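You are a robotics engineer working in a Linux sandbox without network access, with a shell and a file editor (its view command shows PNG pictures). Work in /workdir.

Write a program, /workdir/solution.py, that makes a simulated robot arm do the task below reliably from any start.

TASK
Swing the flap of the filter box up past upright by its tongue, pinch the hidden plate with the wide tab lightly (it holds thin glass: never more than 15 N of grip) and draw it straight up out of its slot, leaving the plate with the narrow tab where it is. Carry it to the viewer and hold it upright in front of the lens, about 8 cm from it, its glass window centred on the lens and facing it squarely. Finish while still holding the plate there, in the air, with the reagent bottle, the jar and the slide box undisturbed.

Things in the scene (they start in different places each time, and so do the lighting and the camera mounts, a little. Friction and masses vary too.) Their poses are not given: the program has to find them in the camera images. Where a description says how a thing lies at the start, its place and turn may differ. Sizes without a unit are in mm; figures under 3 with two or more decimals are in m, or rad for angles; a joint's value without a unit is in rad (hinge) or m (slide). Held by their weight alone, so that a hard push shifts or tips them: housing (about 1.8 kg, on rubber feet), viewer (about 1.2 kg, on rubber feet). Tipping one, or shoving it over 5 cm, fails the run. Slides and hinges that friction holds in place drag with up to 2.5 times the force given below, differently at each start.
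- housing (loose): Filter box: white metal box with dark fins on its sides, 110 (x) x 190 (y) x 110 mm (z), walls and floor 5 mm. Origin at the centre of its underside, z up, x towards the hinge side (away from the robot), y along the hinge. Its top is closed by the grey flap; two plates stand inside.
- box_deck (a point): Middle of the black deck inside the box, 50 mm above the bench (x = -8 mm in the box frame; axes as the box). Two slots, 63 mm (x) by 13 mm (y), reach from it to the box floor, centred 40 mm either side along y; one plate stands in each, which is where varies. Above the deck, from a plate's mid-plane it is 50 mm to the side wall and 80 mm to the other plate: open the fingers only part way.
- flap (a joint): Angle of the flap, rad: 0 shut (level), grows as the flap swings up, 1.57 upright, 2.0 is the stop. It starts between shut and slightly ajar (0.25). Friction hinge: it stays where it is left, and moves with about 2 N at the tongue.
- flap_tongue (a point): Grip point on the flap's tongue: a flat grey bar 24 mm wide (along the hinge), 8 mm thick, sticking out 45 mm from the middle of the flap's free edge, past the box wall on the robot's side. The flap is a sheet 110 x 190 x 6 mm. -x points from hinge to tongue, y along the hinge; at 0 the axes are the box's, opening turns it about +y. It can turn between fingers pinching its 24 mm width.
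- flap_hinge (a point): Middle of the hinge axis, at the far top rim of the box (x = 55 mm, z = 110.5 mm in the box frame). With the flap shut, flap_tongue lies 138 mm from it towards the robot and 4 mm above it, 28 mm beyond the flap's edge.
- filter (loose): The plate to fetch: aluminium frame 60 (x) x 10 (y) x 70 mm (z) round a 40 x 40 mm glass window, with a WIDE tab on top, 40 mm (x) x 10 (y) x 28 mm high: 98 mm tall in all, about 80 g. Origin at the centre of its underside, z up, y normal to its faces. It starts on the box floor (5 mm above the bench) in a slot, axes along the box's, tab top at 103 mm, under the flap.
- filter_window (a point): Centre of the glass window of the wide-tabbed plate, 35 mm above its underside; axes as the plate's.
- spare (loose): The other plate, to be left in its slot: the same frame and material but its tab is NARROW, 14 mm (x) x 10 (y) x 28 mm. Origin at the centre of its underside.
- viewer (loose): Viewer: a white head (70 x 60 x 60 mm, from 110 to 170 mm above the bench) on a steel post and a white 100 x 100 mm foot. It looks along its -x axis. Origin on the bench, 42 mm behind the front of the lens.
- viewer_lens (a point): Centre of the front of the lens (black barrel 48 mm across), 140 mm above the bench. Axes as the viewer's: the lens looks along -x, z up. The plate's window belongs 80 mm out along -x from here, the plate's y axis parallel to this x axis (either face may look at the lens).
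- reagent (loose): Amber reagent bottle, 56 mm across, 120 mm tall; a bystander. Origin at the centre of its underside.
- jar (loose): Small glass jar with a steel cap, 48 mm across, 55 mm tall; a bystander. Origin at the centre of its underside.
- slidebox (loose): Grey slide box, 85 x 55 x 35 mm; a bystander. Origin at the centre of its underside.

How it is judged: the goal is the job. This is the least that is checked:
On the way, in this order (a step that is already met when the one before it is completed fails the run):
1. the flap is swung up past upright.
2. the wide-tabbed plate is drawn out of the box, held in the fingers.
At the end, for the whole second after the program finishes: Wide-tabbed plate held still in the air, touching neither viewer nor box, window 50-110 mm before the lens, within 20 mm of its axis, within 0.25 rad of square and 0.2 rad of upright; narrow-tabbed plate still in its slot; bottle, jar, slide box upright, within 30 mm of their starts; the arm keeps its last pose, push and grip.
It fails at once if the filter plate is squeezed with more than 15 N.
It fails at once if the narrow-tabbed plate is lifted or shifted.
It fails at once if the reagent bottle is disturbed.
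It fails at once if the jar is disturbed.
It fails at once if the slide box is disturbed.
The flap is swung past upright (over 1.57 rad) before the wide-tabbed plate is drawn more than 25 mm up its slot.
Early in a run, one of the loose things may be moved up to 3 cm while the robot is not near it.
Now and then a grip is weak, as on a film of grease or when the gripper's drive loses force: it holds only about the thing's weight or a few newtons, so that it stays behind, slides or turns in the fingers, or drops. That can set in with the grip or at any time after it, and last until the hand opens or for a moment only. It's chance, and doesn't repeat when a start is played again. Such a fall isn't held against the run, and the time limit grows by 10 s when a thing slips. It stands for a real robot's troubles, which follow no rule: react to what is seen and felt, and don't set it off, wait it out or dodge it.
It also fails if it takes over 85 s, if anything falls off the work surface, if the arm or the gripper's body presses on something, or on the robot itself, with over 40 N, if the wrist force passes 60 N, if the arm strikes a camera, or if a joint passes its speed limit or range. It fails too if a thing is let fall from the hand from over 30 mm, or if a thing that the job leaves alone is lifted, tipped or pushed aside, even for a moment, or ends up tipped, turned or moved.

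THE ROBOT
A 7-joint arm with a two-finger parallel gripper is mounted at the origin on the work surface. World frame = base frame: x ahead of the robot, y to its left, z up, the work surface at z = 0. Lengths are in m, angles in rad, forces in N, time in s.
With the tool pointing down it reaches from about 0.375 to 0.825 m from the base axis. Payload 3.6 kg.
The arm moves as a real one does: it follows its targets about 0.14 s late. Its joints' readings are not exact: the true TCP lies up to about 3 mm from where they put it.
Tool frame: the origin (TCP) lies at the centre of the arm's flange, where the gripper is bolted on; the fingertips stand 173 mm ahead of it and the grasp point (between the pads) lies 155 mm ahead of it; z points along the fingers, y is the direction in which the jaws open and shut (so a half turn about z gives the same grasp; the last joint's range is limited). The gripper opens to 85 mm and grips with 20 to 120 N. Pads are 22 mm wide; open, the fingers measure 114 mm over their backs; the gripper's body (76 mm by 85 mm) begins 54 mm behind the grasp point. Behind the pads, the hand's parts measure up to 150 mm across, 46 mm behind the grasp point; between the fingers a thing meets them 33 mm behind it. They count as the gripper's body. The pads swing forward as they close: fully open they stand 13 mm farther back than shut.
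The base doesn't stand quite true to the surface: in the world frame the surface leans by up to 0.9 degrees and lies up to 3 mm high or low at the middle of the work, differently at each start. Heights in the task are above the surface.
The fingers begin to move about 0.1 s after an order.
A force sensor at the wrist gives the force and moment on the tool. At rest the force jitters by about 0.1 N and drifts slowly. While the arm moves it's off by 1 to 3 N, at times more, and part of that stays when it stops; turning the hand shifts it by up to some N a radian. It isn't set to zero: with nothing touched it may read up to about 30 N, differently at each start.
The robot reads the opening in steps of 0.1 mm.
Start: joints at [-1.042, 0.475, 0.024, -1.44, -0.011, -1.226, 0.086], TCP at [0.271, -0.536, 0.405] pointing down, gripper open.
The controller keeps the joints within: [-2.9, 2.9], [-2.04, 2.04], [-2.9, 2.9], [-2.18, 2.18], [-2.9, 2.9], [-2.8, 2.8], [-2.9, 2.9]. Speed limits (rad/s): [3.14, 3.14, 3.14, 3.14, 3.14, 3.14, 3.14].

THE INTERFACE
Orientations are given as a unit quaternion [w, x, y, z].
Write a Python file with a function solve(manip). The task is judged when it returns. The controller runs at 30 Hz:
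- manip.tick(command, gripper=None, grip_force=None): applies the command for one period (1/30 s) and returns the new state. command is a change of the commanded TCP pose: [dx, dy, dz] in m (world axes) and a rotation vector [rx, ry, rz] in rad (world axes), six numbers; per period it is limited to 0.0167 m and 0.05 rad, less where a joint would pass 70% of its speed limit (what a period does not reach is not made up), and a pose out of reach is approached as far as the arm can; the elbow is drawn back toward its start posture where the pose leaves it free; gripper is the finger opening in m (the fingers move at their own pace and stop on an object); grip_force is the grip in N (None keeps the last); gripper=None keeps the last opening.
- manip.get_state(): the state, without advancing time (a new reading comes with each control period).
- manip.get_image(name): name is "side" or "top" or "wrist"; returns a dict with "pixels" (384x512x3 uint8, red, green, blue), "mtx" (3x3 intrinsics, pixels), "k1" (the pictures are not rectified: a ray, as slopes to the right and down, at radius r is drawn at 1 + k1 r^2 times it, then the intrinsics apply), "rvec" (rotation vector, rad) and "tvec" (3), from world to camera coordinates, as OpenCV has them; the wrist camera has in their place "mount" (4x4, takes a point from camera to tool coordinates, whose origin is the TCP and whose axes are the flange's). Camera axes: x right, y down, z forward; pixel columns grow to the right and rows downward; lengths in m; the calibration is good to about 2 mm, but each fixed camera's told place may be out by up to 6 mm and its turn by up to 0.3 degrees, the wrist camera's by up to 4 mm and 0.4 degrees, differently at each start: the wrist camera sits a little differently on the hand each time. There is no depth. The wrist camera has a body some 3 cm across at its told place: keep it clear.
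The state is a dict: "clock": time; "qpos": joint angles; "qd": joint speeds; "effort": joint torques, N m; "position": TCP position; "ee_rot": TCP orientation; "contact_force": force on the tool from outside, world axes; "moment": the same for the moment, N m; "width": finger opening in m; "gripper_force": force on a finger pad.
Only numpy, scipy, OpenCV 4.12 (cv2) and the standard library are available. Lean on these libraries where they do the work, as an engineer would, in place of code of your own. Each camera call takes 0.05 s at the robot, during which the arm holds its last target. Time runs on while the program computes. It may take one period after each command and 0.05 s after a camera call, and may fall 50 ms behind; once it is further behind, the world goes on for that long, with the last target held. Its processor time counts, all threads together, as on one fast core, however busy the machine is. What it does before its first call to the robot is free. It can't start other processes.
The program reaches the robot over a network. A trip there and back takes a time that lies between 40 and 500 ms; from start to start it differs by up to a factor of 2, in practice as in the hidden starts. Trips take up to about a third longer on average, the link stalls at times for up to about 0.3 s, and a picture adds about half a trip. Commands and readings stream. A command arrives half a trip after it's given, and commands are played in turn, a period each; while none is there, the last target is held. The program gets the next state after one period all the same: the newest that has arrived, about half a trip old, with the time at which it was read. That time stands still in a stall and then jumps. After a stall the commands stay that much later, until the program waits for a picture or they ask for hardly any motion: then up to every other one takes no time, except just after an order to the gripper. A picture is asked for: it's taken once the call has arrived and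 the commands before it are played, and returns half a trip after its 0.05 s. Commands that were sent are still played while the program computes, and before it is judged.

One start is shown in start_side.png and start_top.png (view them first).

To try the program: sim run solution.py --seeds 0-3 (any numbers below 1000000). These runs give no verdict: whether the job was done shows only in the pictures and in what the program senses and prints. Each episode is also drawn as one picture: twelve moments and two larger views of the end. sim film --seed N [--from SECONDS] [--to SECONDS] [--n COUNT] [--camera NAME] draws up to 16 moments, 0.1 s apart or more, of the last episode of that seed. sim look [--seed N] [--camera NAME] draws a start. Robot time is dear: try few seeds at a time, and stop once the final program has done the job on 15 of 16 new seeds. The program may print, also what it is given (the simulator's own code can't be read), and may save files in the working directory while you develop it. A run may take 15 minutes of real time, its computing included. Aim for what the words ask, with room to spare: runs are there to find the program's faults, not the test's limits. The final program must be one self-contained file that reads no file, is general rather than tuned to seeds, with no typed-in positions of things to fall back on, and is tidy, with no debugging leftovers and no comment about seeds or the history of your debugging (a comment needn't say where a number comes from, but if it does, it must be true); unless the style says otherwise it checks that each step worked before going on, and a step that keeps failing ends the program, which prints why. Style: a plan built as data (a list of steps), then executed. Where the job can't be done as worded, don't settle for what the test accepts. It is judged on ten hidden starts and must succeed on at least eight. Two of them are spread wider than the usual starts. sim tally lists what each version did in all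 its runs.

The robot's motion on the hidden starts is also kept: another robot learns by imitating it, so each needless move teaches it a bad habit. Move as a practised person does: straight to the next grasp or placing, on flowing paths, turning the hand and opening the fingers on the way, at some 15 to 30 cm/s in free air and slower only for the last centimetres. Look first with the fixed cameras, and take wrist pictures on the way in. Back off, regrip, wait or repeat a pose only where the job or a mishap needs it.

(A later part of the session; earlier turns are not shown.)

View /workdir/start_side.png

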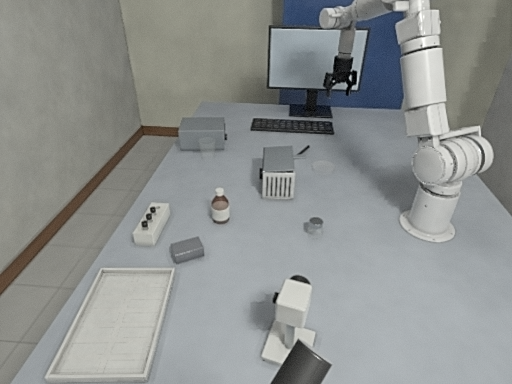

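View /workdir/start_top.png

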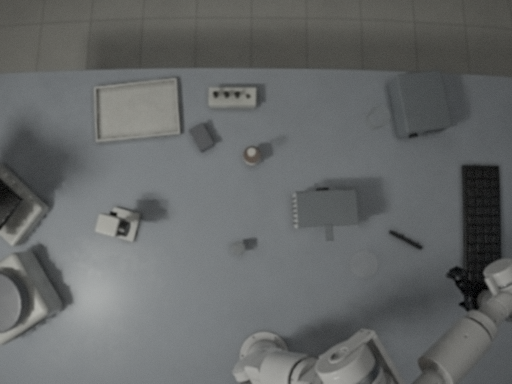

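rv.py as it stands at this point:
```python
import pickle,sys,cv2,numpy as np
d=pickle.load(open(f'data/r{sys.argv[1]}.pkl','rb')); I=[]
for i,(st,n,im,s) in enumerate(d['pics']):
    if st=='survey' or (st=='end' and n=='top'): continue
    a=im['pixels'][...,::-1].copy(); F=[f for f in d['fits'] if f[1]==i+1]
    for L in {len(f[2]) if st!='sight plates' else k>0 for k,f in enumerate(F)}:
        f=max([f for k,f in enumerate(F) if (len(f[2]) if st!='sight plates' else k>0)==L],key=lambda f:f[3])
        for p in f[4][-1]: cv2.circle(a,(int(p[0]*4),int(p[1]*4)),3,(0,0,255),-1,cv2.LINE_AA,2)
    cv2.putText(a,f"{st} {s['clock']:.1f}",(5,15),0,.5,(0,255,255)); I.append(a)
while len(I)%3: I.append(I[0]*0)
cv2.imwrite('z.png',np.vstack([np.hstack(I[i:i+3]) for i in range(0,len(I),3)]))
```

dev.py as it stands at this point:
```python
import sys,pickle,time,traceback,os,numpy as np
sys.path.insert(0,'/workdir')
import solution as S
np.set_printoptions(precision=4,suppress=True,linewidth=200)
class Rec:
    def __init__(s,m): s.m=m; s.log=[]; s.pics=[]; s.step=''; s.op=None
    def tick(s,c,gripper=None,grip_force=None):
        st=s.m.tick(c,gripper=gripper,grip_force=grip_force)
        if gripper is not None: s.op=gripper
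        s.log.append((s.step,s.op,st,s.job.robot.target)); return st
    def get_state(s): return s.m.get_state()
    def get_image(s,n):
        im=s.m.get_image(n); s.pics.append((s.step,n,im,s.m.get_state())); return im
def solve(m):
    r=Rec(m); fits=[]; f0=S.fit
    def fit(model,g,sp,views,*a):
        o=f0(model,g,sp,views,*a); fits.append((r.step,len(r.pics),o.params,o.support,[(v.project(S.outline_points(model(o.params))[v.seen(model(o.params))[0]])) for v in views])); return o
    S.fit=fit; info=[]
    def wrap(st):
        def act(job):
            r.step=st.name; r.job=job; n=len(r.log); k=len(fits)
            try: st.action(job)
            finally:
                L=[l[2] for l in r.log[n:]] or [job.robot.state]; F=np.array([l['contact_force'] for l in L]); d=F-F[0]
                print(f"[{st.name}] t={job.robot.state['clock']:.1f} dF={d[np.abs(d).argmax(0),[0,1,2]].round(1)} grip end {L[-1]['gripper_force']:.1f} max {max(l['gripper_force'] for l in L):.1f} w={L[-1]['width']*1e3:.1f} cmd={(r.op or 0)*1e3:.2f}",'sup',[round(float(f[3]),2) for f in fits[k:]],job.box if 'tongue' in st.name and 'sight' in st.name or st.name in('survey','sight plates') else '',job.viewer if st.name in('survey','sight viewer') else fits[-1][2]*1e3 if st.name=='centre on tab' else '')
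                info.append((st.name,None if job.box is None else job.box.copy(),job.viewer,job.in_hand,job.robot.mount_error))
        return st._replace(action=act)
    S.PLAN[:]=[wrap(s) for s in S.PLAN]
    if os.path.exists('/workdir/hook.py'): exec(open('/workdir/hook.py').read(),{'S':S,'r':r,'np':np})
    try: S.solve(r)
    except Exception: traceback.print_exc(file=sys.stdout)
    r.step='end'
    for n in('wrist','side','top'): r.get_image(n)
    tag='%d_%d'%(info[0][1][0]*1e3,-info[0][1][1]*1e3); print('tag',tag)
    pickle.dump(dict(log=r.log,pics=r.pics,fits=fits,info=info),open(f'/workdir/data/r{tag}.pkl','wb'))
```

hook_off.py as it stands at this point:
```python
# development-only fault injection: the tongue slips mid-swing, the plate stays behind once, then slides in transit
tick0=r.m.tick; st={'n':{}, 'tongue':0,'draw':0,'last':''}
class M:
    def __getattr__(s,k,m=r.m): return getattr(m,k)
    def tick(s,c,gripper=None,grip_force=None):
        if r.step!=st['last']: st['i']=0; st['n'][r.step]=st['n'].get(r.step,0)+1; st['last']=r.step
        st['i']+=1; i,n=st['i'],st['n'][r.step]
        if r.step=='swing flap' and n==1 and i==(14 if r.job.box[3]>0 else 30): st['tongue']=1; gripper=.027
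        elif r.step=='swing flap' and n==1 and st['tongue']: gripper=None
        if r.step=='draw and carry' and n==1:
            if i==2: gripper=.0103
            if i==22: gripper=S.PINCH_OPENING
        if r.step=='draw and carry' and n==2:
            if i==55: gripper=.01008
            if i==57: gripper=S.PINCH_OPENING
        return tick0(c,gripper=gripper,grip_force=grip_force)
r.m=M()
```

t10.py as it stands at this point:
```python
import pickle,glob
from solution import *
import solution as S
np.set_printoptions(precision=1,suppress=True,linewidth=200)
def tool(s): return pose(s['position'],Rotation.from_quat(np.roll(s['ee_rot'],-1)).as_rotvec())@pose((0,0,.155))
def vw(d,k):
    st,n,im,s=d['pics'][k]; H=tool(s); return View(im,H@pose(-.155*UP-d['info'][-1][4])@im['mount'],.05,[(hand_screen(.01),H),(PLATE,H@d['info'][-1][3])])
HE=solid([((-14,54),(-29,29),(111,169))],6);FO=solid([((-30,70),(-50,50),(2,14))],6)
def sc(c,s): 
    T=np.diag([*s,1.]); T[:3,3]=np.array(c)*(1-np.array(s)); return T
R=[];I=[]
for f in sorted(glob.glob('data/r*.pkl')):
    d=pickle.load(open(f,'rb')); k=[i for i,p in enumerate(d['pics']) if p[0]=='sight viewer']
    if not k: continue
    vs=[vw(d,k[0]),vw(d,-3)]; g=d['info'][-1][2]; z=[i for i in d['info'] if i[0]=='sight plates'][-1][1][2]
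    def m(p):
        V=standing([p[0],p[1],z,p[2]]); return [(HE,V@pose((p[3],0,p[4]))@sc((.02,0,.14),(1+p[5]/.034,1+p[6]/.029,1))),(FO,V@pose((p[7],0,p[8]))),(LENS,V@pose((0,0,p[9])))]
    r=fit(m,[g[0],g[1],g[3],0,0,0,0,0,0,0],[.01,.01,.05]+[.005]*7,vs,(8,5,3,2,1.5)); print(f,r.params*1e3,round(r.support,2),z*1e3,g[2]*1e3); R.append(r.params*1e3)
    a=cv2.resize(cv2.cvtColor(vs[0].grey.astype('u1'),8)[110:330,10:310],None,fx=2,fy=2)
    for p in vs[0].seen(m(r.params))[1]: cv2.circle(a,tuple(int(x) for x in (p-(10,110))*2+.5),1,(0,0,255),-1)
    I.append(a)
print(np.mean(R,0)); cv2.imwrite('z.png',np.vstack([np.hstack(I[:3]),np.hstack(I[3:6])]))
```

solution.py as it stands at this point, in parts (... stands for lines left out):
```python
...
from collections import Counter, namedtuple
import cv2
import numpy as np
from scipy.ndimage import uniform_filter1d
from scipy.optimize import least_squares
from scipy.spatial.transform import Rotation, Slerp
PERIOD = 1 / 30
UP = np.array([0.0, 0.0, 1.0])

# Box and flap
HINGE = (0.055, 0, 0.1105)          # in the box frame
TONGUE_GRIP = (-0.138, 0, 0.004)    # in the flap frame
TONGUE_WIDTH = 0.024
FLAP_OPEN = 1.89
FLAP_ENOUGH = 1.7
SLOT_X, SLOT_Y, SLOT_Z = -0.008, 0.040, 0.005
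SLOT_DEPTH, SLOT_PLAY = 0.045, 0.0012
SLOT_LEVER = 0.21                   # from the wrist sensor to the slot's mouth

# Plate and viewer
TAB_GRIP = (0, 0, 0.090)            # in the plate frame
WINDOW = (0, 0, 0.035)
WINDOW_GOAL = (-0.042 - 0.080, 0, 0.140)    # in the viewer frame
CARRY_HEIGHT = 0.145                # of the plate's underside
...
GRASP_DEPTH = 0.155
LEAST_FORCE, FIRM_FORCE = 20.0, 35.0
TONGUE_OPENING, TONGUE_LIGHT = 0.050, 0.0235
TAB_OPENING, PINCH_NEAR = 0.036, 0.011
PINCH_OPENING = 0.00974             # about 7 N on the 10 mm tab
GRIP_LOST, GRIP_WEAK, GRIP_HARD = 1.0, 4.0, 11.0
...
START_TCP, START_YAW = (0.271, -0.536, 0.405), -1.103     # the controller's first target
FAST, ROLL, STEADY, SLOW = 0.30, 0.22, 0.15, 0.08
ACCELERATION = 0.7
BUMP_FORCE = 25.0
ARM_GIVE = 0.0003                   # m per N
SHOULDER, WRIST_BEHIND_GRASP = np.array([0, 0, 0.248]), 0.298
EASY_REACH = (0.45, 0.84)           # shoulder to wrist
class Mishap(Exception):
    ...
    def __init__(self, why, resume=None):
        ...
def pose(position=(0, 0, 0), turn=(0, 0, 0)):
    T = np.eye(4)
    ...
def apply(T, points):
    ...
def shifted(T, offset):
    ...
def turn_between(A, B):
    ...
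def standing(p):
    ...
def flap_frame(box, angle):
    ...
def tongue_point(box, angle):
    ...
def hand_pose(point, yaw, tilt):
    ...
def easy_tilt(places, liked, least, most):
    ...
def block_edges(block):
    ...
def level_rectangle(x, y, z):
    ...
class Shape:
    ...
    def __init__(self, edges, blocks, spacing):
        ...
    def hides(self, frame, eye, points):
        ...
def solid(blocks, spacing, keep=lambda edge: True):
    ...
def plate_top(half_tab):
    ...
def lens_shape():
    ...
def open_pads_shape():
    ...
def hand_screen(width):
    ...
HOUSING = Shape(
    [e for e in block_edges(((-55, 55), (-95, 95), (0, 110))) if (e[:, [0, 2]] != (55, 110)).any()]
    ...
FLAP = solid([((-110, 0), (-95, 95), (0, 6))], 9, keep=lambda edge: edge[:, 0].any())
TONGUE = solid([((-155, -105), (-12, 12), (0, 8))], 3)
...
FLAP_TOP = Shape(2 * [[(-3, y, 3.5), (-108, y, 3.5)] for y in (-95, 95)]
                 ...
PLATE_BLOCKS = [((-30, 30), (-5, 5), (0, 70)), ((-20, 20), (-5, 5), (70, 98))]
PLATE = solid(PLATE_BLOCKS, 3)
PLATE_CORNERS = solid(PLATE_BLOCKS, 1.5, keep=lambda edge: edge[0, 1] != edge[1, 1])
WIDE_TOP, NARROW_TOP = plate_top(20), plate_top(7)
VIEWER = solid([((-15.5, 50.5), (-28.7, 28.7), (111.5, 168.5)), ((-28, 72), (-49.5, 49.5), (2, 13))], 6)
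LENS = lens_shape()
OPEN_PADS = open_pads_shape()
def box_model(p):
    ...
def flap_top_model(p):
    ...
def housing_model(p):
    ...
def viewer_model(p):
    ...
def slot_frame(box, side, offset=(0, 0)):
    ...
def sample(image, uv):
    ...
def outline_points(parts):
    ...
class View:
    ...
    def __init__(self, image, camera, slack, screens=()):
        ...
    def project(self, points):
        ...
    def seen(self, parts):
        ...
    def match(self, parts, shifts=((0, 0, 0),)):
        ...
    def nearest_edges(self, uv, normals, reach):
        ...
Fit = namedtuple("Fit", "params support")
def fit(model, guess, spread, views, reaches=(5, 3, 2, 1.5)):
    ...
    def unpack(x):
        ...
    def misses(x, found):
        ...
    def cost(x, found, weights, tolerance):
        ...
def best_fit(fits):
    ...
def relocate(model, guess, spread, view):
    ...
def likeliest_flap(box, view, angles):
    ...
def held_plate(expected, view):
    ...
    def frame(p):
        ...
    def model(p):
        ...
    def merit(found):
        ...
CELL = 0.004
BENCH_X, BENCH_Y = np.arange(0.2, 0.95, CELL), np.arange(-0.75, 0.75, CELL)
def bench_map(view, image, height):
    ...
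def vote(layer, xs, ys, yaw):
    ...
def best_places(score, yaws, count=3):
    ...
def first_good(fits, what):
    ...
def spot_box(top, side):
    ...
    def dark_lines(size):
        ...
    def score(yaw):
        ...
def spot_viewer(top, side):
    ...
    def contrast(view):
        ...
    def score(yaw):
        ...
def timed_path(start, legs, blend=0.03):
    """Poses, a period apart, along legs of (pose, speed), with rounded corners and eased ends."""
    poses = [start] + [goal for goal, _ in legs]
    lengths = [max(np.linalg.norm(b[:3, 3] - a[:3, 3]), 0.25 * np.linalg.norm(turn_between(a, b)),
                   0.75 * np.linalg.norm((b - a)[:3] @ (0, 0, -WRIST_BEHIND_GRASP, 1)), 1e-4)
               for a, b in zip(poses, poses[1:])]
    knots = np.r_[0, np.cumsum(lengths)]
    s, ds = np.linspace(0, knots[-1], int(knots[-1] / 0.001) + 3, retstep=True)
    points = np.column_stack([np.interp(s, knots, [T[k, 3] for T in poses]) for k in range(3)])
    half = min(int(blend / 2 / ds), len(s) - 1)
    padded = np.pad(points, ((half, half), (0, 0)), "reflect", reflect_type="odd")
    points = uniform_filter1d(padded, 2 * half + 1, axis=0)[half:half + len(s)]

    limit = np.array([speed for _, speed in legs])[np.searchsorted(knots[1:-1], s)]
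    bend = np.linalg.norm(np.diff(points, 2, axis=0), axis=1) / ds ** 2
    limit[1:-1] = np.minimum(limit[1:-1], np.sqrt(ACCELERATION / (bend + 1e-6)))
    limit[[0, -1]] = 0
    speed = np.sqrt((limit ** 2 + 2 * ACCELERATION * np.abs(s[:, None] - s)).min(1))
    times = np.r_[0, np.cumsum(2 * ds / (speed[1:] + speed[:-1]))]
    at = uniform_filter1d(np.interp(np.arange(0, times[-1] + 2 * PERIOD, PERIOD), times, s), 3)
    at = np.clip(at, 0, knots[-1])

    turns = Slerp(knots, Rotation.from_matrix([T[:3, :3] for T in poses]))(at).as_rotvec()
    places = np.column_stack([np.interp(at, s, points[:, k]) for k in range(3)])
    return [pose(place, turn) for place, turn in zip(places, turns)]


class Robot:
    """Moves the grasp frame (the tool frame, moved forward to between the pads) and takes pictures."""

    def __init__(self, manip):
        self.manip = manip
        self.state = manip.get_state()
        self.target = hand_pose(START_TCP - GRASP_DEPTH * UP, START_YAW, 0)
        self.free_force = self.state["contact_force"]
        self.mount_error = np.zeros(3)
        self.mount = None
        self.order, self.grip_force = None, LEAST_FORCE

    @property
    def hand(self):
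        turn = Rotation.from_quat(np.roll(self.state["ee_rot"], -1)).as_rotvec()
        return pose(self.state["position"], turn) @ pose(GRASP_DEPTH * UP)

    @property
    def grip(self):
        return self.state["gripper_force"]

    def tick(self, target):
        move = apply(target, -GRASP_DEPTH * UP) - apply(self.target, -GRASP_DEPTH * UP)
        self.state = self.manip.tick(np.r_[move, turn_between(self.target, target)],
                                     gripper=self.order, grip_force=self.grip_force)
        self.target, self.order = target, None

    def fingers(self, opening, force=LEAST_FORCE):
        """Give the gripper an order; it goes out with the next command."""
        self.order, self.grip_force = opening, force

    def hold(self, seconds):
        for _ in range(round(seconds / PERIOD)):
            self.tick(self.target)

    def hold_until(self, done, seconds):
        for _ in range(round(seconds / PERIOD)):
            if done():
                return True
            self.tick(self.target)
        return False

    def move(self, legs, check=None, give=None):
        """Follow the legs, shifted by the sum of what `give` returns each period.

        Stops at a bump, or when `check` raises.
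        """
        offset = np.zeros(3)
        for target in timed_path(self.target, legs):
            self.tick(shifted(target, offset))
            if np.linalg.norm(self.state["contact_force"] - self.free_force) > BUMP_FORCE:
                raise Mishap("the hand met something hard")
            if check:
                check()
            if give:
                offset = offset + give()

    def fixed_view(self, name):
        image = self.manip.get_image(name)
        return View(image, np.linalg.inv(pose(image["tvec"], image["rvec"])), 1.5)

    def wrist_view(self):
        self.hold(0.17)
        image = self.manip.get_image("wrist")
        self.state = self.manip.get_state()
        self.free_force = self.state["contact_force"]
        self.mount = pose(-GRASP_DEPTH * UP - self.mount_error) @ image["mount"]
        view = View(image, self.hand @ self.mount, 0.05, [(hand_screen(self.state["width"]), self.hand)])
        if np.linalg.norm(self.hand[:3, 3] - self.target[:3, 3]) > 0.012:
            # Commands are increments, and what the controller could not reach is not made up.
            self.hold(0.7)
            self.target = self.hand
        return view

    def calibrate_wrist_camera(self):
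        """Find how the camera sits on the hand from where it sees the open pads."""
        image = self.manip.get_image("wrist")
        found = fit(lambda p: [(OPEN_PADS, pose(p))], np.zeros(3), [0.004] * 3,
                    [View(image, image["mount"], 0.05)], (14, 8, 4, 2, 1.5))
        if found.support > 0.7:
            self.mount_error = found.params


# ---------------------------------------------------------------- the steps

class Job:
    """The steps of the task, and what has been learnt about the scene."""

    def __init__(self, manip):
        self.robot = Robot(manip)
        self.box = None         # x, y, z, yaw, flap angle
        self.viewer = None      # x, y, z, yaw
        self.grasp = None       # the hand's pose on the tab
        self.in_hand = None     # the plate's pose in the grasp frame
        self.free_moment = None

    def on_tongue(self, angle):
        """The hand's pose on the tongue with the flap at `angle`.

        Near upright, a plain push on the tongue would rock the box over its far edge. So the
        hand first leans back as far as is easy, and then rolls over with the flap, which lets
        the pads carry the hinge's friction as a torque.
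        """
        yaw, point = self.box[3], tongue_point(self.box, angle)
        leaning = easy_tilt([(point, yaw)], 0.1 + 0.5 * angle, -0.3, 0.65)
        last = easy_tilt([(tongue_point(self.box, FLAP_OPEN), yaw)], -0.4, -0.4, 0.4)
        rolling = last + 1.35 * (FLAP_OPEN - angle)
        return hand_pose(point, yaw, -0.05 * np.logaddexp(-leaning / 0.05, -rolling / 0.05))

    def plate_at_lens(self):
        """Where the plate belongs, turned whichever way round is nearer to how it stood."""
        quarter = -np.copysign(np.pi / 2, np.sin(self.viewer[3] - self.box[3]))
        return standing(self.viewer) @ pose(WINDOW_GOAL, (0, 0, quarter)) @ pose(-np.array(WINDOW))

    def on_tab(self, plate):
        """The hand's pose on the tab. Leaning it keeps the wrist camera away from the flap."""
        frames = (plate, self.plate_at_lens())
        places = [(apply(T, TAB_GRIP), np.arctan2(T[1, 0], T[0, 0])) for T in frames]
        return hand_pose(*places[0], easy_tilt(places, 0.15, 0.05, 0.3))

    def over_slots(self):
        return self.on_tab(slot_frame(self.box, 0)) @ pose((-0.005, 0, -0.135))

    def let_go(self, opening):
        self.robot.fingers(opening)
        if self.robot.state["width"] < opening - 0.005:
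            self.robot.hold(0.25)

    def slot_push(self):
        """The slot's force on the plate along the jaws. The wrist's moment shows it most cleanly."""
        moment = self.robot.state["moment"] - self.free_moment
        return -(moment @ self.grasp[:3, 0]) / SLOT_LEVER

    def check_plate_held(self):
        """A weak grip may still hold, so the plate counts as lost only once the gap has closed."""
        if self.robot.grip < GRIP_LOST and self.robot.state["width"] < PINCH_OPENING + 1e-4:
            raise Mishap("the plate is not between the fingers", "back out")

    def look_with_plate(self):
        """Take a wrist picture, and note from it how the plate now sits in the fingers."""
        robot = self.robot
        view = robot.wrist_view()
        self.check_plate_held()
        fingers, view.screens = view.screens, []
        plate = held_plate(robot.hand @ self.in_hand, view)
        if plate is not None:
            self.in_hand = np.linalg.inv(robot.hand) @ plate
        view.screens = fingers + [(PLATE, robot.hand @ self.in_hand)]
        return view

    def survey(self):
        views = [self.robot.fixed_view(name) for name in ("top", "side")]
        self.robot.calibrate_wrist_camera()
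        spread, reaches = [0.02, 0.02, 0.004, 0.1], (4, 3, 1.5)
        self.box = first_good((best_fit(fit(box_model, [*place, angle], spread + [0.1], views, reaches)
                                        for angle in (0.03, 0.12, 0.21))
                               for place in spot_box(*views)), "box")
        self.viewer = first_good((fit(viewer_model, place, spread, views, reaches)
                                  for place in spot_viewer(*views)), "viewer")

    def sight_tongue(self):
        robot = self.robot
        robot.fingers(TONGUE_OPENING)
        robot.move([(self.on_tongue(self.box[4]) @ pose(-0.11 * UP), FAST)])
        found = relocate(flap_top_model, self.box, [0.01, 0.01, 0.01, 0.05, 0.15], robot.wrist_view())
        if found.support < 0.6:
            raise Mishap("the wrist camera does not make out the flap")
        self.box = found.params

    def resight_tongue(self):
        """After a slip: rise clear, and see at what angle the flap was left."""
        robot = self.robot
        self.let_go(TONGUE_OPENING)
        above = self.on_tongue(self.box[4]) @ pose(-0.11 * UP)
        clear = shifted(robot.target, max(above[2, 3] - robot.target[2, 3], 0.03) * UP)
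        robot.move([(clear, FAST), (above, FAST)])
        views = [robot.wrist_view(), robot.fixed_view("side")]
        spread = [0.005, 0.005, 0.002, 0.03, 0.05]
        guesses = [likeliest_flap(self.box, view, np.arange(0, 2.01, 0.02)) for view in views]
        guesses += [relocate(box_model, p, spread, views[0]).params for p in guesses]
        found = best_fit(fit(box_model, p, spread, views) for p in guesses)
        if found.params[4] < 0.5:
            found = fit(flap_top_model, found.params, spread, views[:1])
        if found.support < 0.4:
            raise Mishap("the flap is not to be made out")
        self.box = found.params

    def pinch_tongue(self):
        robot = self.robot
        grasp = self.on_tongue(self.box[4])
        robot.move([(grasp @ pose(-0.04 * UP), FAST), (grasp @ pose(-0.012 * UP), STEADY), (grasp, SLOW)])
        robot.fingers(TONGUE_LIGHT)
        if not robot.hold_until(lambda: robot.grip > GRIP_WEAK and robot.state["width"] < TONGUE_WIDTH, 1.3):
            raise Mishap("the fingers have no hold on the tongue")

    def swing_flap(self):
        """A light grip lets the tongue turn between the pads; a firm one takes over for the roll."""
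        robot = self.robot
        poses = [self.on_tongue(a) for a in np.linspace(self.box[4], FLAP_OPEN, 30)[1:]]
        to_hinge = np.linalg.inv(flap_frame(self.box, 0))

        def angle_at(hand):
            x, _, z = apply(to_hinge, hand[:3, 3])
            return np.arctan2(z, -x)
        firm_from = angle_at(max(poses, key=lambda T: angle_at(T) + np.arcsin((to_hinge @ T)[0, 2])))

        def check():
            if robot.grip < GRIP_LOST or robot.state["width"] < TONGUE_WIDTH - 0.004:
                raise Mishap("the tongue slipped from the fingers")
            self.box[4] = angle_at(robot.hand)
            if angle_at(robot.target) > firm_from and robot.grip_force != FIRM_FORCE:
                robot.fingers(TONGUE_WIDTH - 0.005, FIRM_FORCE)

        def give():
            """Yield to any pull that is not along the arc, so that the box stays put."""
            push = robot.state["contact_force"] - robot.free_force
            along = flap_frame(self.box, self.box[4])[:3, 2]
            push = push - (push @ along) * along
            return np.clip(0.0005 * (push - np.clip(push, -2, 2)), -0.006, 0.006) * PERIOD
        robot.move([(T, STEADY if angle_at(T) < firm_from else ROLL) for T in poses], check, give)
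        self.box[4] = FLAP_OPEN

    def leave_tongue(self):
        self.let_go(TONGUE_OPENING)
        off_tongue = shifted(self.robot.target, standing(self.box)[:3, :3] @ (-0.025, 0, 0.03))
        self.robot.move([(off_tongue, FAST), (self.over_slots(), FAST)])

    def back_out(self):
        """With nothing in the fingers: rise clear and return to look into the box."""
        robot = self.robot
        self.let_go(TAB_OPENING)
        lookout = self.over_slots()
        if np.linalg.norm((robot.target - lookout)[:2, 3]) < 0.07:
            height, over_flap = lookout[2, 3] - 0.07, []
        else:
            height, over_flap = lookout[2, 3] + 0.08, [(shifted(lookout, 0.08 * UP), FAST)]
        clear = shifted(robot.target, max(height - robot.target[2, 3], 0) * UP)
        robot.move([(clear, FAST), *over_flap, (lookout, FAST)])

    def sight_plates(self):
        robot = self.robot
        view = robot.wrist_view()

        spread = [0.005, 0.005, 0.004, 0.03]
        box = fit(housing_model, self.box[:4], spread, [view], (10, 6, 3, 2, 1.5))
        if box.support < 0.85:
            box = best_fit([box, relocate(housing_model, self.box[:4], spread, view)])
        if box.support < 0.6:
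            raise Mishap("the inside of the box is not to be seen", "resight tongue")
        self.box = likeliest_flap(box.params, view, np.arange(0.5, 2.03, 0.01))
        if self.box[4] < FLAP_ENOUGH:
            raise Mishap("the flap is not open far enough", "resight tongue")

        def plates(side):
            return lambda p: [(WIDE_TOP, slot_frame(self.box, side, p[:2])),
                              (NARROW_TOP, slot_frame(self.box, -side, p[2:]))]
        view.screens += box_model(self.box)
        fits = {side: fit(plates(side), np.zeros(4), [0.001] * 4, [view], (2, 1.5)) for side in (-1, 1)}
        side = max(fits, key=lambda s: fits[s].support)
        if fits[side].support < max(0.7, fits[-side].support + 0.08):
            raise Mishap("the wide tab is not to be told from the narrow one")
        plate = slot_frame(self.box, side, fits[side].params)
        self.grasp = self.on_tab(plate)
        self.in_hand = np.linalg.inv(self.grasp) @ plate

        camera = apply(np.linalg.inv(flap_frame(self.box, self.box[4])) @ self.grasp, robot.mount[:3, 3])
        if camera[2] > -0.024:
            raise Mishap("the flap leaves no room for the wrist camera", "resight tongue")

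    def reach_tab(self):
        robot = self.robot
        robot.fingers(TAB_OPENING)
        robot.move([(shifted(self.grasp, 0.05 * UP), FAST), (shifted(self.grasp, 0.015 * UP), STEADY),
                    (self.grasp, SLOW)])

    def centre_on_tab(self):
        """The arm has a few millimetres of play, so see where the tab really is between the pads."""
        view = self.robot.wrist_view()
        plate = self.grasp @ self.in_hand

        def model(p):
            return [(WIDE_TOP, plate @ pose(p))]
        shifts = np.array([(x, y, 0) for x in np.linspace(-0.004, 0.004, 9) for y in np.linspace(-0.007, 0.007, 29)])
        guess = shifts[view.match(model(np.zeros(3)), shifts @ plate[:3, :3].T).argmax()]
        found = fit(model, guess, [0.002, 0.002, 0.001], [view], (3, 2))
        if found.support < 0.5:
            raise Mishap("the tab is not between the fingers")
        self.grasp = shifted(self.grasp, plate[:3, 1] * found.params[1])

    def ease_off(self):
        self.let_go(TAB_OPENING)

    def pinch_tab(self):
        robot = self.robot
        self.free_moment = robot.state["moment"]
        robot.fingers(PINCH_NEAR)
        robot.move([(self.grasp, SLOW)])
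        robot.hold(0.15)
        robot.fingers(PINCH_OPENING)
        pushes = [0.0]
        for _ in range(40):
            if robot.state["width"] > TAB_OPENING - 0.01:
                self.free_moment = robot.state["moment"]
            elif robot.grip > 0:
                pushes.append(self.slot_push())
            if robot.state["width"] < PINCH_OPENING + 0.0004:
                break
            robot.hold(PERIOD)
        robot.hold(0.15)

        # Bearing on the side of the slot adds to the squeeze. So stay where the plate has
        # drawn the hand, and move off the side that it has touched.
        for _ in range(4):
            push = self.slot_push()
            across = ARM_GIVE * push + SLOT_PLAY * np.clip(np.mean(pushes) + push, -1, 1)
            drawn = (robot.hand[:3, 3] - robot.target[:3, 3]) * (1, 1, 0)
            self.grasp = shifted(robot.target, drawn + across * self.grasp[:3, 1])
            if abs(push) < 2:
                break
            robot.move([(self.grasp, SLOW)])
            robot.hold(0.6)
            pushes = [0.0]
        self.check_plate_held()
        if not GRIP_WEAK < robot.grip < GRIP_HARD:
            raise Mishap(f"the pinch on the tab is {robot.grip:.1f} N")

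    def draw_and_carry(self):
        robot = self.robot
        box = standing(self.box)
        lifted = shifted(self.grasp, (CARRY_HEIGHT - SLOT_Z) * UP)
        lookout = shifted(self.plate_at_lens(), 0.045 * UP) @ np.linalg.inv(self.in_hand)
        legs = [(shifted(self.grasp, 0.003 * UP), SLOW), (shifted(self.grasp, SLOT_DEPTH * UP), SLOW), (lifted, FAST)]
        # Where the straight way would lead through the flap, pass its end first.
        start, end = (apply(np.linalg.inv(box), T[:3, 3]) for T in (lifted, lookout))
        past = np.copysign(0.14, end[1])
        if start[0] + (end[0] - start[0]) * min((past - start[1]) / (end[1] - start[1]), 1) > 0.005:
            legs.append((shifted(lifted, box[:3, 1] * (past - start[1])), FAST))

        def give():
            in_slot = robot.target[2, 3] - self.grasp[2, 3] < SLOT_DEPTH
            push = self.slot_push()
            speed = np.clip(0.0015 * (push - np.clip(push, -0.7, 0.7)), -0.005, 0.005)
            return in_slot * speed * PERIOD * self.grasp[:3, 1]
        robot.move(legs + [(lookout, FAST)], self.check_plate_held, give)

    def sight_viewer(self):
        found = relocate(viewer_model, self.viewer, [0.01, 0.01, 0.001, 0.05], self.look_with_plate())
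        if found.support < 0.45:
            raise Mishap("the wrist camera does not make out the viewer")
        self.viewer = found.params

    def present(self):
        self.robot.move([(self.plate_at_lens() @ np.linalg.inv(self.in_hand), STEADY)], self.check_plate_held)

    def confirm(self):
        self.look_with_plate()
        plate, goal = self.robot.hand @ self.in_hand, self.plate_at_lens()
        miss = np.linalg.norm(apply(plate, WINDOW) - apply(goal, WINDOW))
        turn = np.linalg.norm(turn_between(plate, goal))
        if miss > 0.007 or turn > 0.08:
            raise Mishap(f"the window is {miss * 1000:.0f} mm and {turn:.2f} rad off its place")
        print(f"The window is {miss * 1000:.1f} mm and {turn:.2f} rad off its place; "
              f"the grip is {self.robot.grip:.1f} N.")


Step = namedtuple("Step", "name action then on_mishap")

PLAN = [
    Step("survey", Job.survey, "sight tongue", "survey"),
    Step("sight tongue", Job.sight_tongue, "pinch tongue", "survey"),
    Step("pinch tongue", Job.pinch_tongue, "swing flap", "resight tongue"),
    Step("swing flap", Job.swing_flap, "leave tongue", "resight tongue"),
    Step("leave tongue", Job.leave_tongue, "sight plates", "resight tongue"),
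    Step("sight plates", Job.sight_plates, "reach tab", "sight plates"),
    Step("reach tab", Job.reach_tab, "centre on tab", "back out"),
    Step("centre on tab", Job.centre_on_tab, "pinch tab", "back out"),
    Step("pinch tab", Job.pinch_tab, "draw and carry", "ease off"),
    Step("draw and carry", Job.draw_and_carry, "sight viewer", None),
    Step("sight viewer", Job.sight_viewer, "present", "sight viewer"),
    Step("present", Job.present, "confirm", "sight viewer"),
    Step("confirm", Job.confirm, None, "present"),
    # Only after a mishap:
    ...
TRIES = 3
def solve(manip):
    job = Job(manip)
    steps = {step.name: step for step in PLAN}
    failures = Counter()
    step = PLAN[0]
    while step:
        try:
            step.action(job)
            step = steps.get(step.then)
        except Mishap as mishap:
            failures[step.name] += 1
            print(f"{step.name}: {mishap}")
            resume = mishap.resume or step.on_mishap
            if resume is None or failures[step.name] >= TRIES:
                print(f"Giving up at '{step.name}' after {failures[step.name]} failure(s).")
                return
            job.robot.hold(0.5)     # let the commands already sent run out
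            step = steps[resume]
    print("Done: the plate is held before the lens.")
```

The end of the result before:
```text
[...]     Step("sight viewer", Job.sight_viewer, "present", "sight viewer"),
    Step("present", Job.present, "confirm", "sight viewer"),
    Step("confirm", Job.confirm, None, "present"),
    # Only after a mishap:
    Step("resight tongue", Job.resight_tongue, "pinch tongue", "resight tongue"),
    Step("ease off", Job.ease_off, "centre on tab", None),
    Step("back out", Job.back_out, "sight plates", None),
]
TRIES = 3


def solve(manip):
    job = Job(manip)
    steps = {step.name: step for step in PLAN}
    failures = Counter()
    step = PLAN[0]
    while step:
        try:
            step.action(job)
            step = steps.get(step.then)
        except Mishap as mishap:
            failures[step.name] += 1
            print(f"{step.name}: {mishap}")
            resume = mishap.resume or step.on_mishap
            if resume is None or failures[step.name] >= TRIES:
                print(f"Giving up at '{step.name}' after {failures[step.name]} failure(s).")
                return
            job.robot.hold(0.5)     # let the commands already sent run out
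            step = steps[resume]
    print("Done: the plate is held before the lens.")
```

```bash
cd /workdir; python3 - <<'E'
s=open('solution.py').read()
def rep(a,b):
    global s
    assert s.count(a)==1,a
    s=s.replace(a,b)
def between(a,b,new):
    global s
    i=s.index(a); j=s.index(b,i); s=s[:i]+new+s[j:]
rep("FLAP_OPEN = 1.89\nFLAP_ENOUGH = 1.7\n","FLAP_OPEN, FLAP_ENOUGH = 1.9, 1.72\nCAMERA_ROOM = 0.025                 # from the wrist camera's centre to the flap\n")
rep("        return hand_pose(*places[0], easy_tilt(places, 0.15, 0.05, 0.3))","""        to_flap = np.linalg.inv(flap_frame(self.box, self.box[4]))

        def room(tilt):
            return -apply(to_flap @ hand_pose(*places[0], tilt), self.robot.mount[:3, 3])[2]
        least = next((tilt for tilt in np.arange(0, 0.3, 0.02) if room(tilt) > CAMERA_ROOM), 0.3)
        return hand_pose(*places[0], easy_tilt(places, 0.15, least, 0.3))""")
between("\n        camera = apply(np.linalg.inv(flap_frame","\n    def reach_tab","")
rep('Job.sight_tongue, "pinch tongue", "survey")','Job.sight_tongue, "pinch tongue", "resight tongue")')
rep('''            raise Mishap("the flap is not to be made out")
        self.box = found.params
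''','''            raise Mishap("the flap is not to be made out")
        self.box = found.params
        return "back out" if self.box[4] > FLAP_ENOUGH + 0.08 else None
''')
rep("            step.action(job)\n            step = steps.get(step.then)","            step = steps.get(step.action(job) or step.then)")
rep('Step = namedtuple(','# A step leads to `then`, unless its action returns the name of another step. None ends the job.\nStep = namedtuple(')
rep("        shifts = np.array([(x, y, 0) for x in np.linspace(-0.004, 0.004, 9) for y in np.linspace(-0.007, 0.007, 29)])","        shifts = np.array([(x, y, 0) for x in np.linspace(-0.004, 0.004, 9)\n                           for y in np.linspace(-0.007, 0.007, 29)])")
rep("legs = [(shifted(self.grasp, 0.003 * UP), SLOW), (shifted(self.grasp, SLOT_DEPTH * UP), SLOW), (lifted, FAST)]","legs = [(shifted(self.grasp, rise * UP), SLOW) for rise in (0.003, SLOT_DEPTH)] + [(lifted, FAST)]")
rep("        self.target, self.order = target, None\n","        self.target, self.order = target, None\n        self.peak_grip = max(self.peak_grip, self.grip)\n")
rep("        self.order, self.grip_force = None, LEAST_FORCE\n","        self.order, self.grip_force = None, LEAST_FORCE\n        self.peak_grip = 0.0\n")
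rep("        robot.fingers(TAB_OPENING)\n        robot.move([(shifted(self.grasp, 0.05","        robot.peak_grip = 0.0\n        robot.fingers(TAB_OPENING)\n        robot.move([(shifted(self.grasp, 0.05")
rep('f"the grip is {self.robot.grip:.1f} N.")','f"the grip is {self.robot.grip:.1f} N and was at most {self.robot.peak_grip:.1f} N.")')
rep("        self.free_moment = None\n","        self.free_moment = None     # the wrist's moment just before the pinch\n")
rep("    def pinch_tab(self):\n",'    def pinch_tab(self):\n        """Close to just short of the tab, then press by a fraction of a millimetre."""\n')
rep("        def give():\n            in_slot",'        def give():\n            """Keep off the sides of the slot while the plate is in it."""\n            in_slot')
rep("        return hand_pose(point, yaw, -0.05 * np.logaddexp(-leaning / 0.05, -rolling / 0.05))","        lesser = -0.05 * np.logaddexp(-leaning / 0.05, -rolling / 0.05)     # a smooth minimum\n        return hand_pose(point, yaw, lesser)")
rep("        firm_from = angle_at(","        # The twist between the pads reverses where the hand begins to turn faster than the flap.\n        firm_from = angle_at(")
open('solution.py','w').write(s)
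s=open('dev.py').read().replace("try: st.action(job)","try: return st.action(job)"); open('dev.py','w').write(s)
E
sed "s/if r.step=='swing flap' and n==1 and i==/if 0 and i==/" hook_off.py > hook.py; sim run dev.py --seeds 7-8 | grep -v -e survey -e drawn -e tongue| cut -c1-210; rm hook.py; python3 rv.py 571_47
```

View /workdir/z.png

```text
seed 7: ran (24.8 s, 0.71 s of it while the program computed)
  peaks (forces smoothed over 0.04 s; joint_speed as a share of its limit): {'wrist_N': 7.03, 'joint_speed': 0.44}
  printed:
    [swing flap] t=8.2 dF=[-9.3 -3.6 -9. ] grip end 35.4 max 35.7 w=23.5 cmd=19.00 sup []  
    [sight plates] t=10.4 dF=[-1.3  0.9  0.6] grip end 0.0 max 0.0 w=50.0 cmd=50.00 sup [0.97, 0.96, 0.73] [ 0.5719 -0.0456 -0.0013 -0.1771  1.91  ] 
    [reach tab] t=11.7 dF=[-1.4  1.  -1.2] grip end 0.0 max 0.0 w=36.0 cmd=36.00 sup []  
    [centre on tab] t=12.4 dF=[ 0.3 -0.8  0.7] grip end 0.0 max 0.0 w=36.0 cmd=36.00 sup [0.82]  [-0.4375 -0.1727  0.0138]
    [pinch tab] t=13.1 dF=[0.7 0.4 1.9] grip end 7.0 max 7.0 w=9.9 cmd=9.74 sup []  
    [draw and carry] t=14.1 dF=[-1.3 -0.9 -3.1] grip end 0.0 max 7.2 w=9.7 cmd=9.74 sup []  
    draw and carry: the plate is not between the fingers
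    [back out] t=15.5 dF=[ 1.1 -1.4  1. ] grip end 0.0 max 0.0 w=36.0 cmd=36.00 sup []  
    [sight plates] t=16.0 dF=[-1.1 -1.1  0.6] grip end 0.0 max 0.0 w=36.0 cmd=36.00 sup [0.99, 0.99, 0.69] [ 0.5712 -0.0456 -0.001  -0.1759  1.92  ] 
    [reach tab] t=17.3 dF=[-1.  -2.5  1.3] grip end 0.0 max 0.0 w=36.0 cmd=36.00 sup []  
    [centre on tab] t=17.8 dF=[-0.7  1.  -1.1] grip end 0.0 max 0.0 w=36.0 cmd=36.00 sup [0.83]  [0.7532 1.7126 0.2336]
    [pinch tab] t=18.6 dF=[-0.5  0.5  1.3] grip end 6.9 max 6.9 w=9.9 cmd=9.74 sup []  
    [draw and carry] t=20.9 dF=[ 2.2  2.2 -3.4] grip end 4.2 max 7.1 w=9.9 cmd=9.74 sup []  
    [sight viewer] t=21.4 dF=[ 0.8 -1.3  0.5] grip end 4.2 max 4.2 w=9.9 cmd=9.74 sup [0.49, 0.8, 0.76, 0.84, 0.83]  [ 0.4926  0.2274 -0.0018  1.8094]
    [present] t=22.0 dF=[0.4 0.7 1.1] grip end 4.2 max 4.2 w=9.9 cmd=9.74 sup []  
    The window is 0.6 mm and 0.00 rad off its place; the grip is 4.2 N and was at most 7.1 N.
    [confirm] t=22.5 dF=[-0.6 -1.  -1.7] grip end 4.2 max 4.2 w=9.9 cmd=9.74 sup [0.78, 0.77, 0.62]  
    Done: the plate is held before the lens.
    tag 571_47
seed 8: ran (26.03 s, 0.68 s of it while the program computed)
  peaks (forces smoothed over 0.04 s; joint_speed as a share of its limit): {'wrist_N': 6.94, 'joint_speed': 0.41}
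  printed:
    [swing flap] t=8.1 dF=[-9.3 -3.7 -6.7] grip end 34.7 max 35.0 w=23.4 cmd=19.00 sup []  
    [sight plates] t=10.4 dF=[-1.1 -1.1 -1. ] grip end 0.0 max 0.0 w=50.0 cmd=50.00 sup [0.96, 0.71, 0.94] [ 0.5355 -0.1752 -0.0016  0.205   1.86  ] 
    [reach tab] t=11.7 dF=[ 1.1  3.1 -1.8] grip end 0.0 max 0.0 w=36.0 cmd=36.00 sup []  
    [centre on tab] t=12.4 dF=[-0.8 -3.5  0.8] grip end 0.0 max 0.0 w=36.0 cmd=36.00 sup [0.77]  [-1.3505 -1.4789  0.1638]
    [pinch tab] t=13.2 dF=[-0.6 -0.7 -1.6] grip end 6.9 max 7.0 w=9.9 cmd=9.74 sup []  
    [draw and carry] t=14.3 dF=[-1.1  0.7  2. ] grip end 0.0 max 6.9 w=9.7 cmd=9.74 sup []  
    draw and carry: the plate is not between the fingers
    [back out] t=15.6 dF=[0.5 2.3 1. ] grip end 0.0 max 0.0 w=36.0 cmd=36.00 sup []  
    [sight plates] t=16.2 dF=[-0.8 -2.1 -1.5] grip end 0.0 max 0.0 w=36.0 cmd=36.00 sup [0.97, 0.73, 1.0] [ 0.5356 -0.1737 -0.0011  0.2087  1.87  ] 
    [reach tab] t=17.5 dF=[1.  2.3 2.1] grip end 0.0 max 0.0 w=36.0 cmd=36.00 sup []  
    [centre on tab] t=18.1 dF=[-0.8  0.6  0.5] grip end 0.0 max 0.0 w=36.0 cmd=36.00 sup [0.82]  [-1.2851 -3.086   0.1557]
    [pinch tab] t=18.9 dF=[ 0.6 -0.4 -1.3] grip end 6.8 max 6.8 w=9.9 cmd=9.74 sup []  
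    [draw and carry] t=21.8 dF=[ 2.  -1.9 -2.6] grip end 3.9 max 6.8 w=9.9 cmd=9.74 sup []  
    [sight viewer] t=22.4 dF=[ 0.8 -3.   0.7] grip end 3.9 max 3.9 w=9.9 cmd=9.74 sup [0.35, 0.79, 0.78, 0.69, 0.69]  [ 0.5393  0.3495 -0.0034  1.6476]
    [present] t=23.0 dF=[-0.8 -0.4  1. ] grip end 3.9 max 3.9 w=9.9 cmd=9.74 sup []  
    The window is 1.2 mm and 0.02 rad off its place; the grip is 3.9 N and was at most 6.8 N.
    [confirm] t=23.5 dF=[-0.7 -0.7  0.7] grip end 3.9 max 3.9 w=9.9 cmd=9.74 sup [1.0, 0.97, 1.0]  
    Done: the plate is held before the lens.
    tag 534_182
2 run
```

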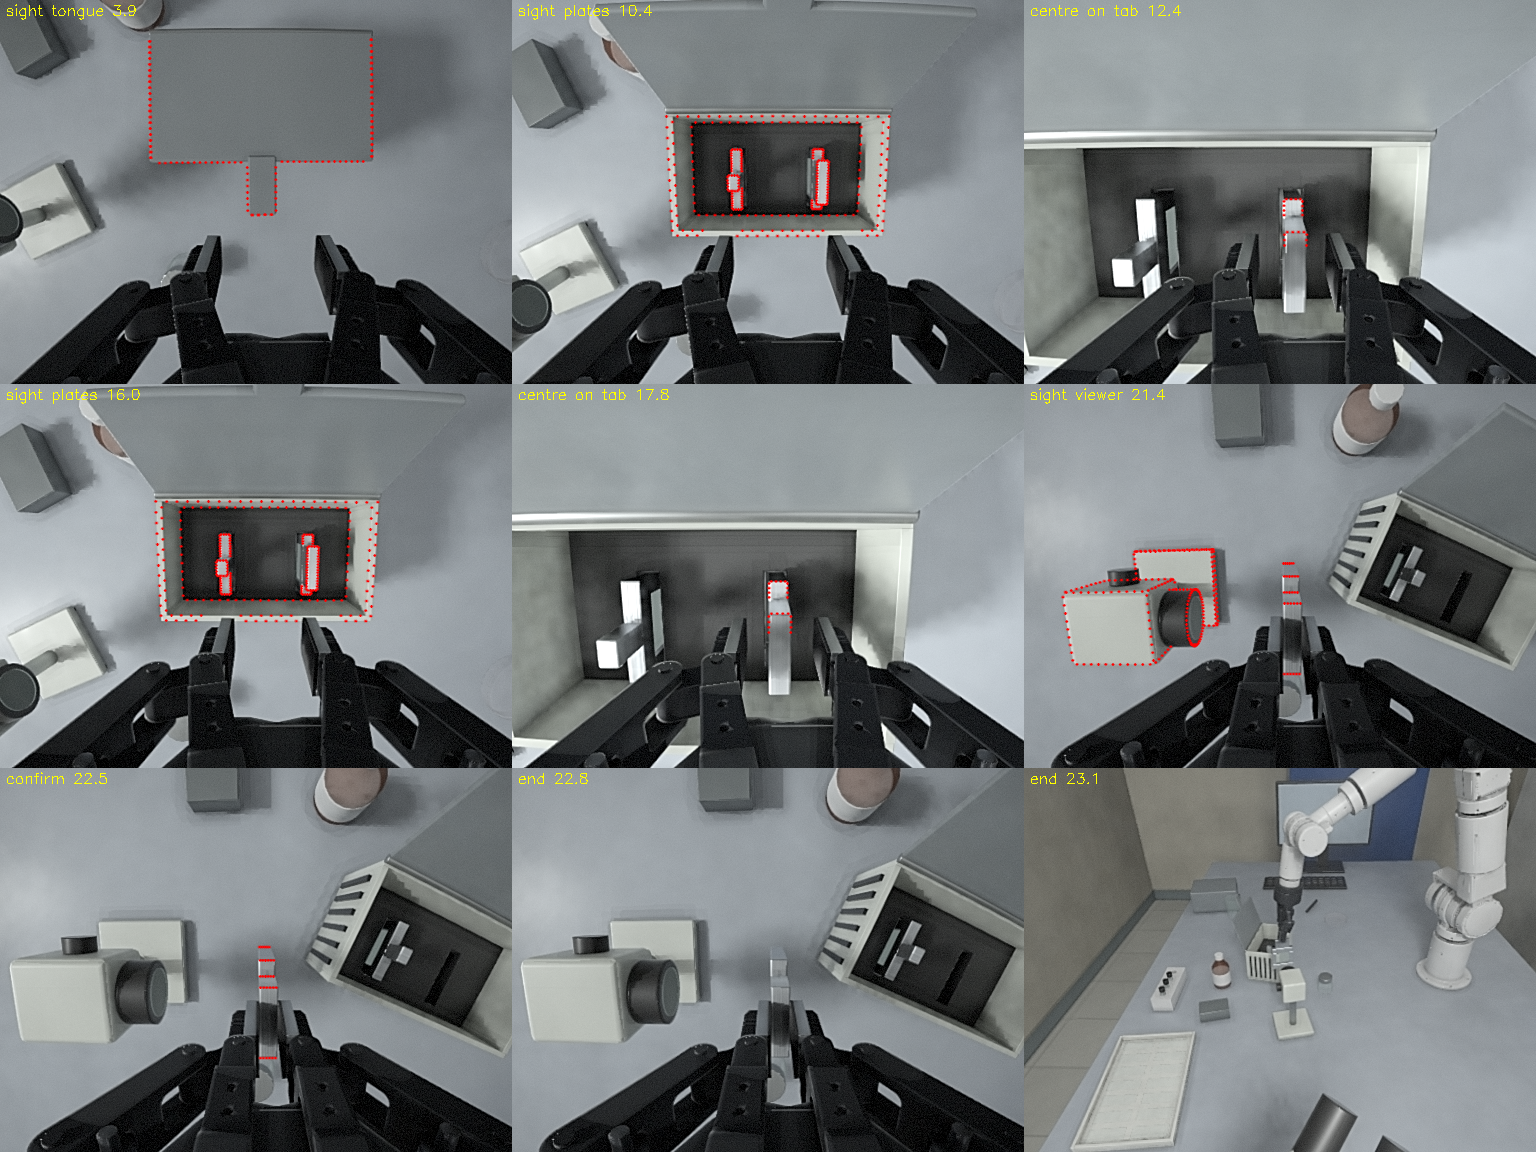

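```bash
cd /workdir; python3 - <<'E'
s=open('solution.py').read()
a="        view = self.robot.wrist_view()\n        plate = self.grasp @ self.in_hand\n"
assert a in s
s=s.replace(a,"        view = self.robot.wrist_view()\n        view.screens = []       # the tab is in plain sight between the fingers\n        plate = self.grasp @ self.in_hand\n")
open('solution.py','w').write(s)
E
cat > t17.py <<'E'
exec(open('t10.py').read().split("HE=solid")[0])
import types
f0=S.fit
def ff(*a):
    o=f0(*a); print('new',o.params*1e3,round(o.support,2)); return o
S.fit=ff
for f in sorted(glob.glob('data/r*.pkl')):
    d=pickle.load(open(f,'rb')); k=[i for i,p in enumerate(d['pics']) if p[0]=='centre on tab']
    if not k: continue
    o=[x for x in d['fits'] if x[0]=='centre on tab'][0]; print('old',o[2]*1e3,round(o[3],2),end=' ')
    j=types.SimpleNamespace(robot=types.SimpleNamespace(wrist_view=lambda:vw(d,k[0])),grasp=[l for l in d['log'] if l[0]=='centre on tab'][0][3],in_hand=[i for i in d['info'] if i[0]=='reach tab'][0][3]); Job.centre_on_tab(j)
E
python3 t17.py; sim run solution.py --seeds 100-107 | grep -v -e printed
```

```text
old [-0.6  0.9  0.3] 0.82 new [-0.4  0.7 -0.4] 0.83
old [-1.7 -2.   0.3] 0.77 new [-1.5 -1.8 -0.5] 0.66
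old [-2.9 -3.9  0.3] 0.8 new [-2.8 -3.9  0.1] 0.71
old [-1.4 -1.5  0.2] 0.77 new [-1.2 -1.4 -0.1] 0.83
old [-0.4 -0.2  0. ] 0.82 new [-0.5 -0.  -0.3] 0.79
old [-2.6 -3.7  0.2] 1.0 new [-2.6 -3.6  0.2] 0.98
old [ 0.3 -0.   0.1] 0.82 new [ 0.8 -0.1 -0.5] 0.88
seed 100: ran (18.13 s, 0.47 s of it while the program computed)
  peaks (forces smoothed over 0.04 s; joint_speed as a share of its limit): {'wrist_N': 9.03, 'joint_speed': 0.45}
    The window is 0.8 mm and 0.00 rad off its place; the grip is 6.9 N and was at most 7.2 N.
    Done: the plate is held before the lens.
seed 101: ran (18.52 s, 0.49 s of it while the program computed)
  peaks (forces smoothed over 0.04 s; joint_speed as a share of its limit): {'wrist_N': 6.6, 'joint_speed': 0.43}
    The window is 0.7 mm and 0.00 rad off its place; the grip is 6.8 N and was at most 7.0 N.
    Done: the plate is held before the lens.
seed 102: ran (18.6 s, 0.48 s of it while the program computed)
  peaks (forces smoothed over 0.04 s; joint_speed as a share of its limit): {'wrist_N': 8.24, 'joint_speed': 0.4}
    The window is 0.5 mm and 0.01 rad off its place; the grip is 6.8 N and was at most 7.2 N.
    Done: the plate is held before the lens.
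seed 103: ran (18.07 s, 0.67 s of it while the program computed)
  peaks (forces smoothed over 0.04 s; joint_speed as a share of its limit): {'wrist_N': 10.33, 'joint_speed': 0.4}
    The window is 1.6 mm and 0.01 rad off its place; the grip is 6.9 N and was at most 7.0 N.
    Done: the plate is held before the lens.
seed 104: ran (17.87 s, 0.48 s of it while the program computed)
  peaks (forces smoothed over 0.04 s; joint_speed as a share of its limit): {'wrist_N': 6.3, 'joint_speed': 0.45}
    The window is 0.7 mm and 0.00 rad off its place; the grip is 6.9 N and was at most 7.3 N.
    Done: the plate is held before the lens.
seed 105: ran (18.85 s, 0.64 s of it while the program computed)
  peaks (forces smoothed over 0.04 s; joint_speed as a share of its limit): {'wrist_N': 9.16, 'joint_speed': 0.45}
    The window is 2.7 mm and 0.01 rad off its place; the grip is 6.8 N and was at most 7.3 N.
    Done: the plate is held before the lens.
seed 106: ran (19.31 s, 0.57 s of it while the program computed)
  peaks (forces smoothed over 0.04 s; joint_speed as a share of its limit): {'wrist_N': 7.56, 'joint_speed': 0.41}
    The window is 2.7 mm and 0.00 rad off its place; the grip is 6.9 N and was at most 6.9 N.
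    Done: the plate is held before the lens.
seed 107: ran (20.05 s, 0.57 s of it while the program computed)
  peaks (forces smoothed over 0.04 s; joint_speed as a share of its limit): {'wrist_N': 8.8, 'joint_speed': 0.42}
    The window is 0.6 mm and 0.00 rad off its place; the grip is 6.8 N and was at most 8.1 N.
    Done: the plate is held before the lens.
seed 100 drawn, picture: /workdir/pics/film_55_100.png
seed 101 drawn, picture: /workdir/pics/film_55_101.png
seed 102 drawn, picture: /workdir/pics/film_55_102.png
seed 103 drawn, picture: /workdir/pics/film_55_103.png
seed 104 drawn, picture: /workdir/pics/film_55_104.png
seed 105 drawn, picture: /workdir/pics/film_55_105.png
seed 106 drawn, picture: /workdir/pics/film_55_106.png
seed 107 drawn, picture: /workdir/pics/film_55_107.png
8 run
```

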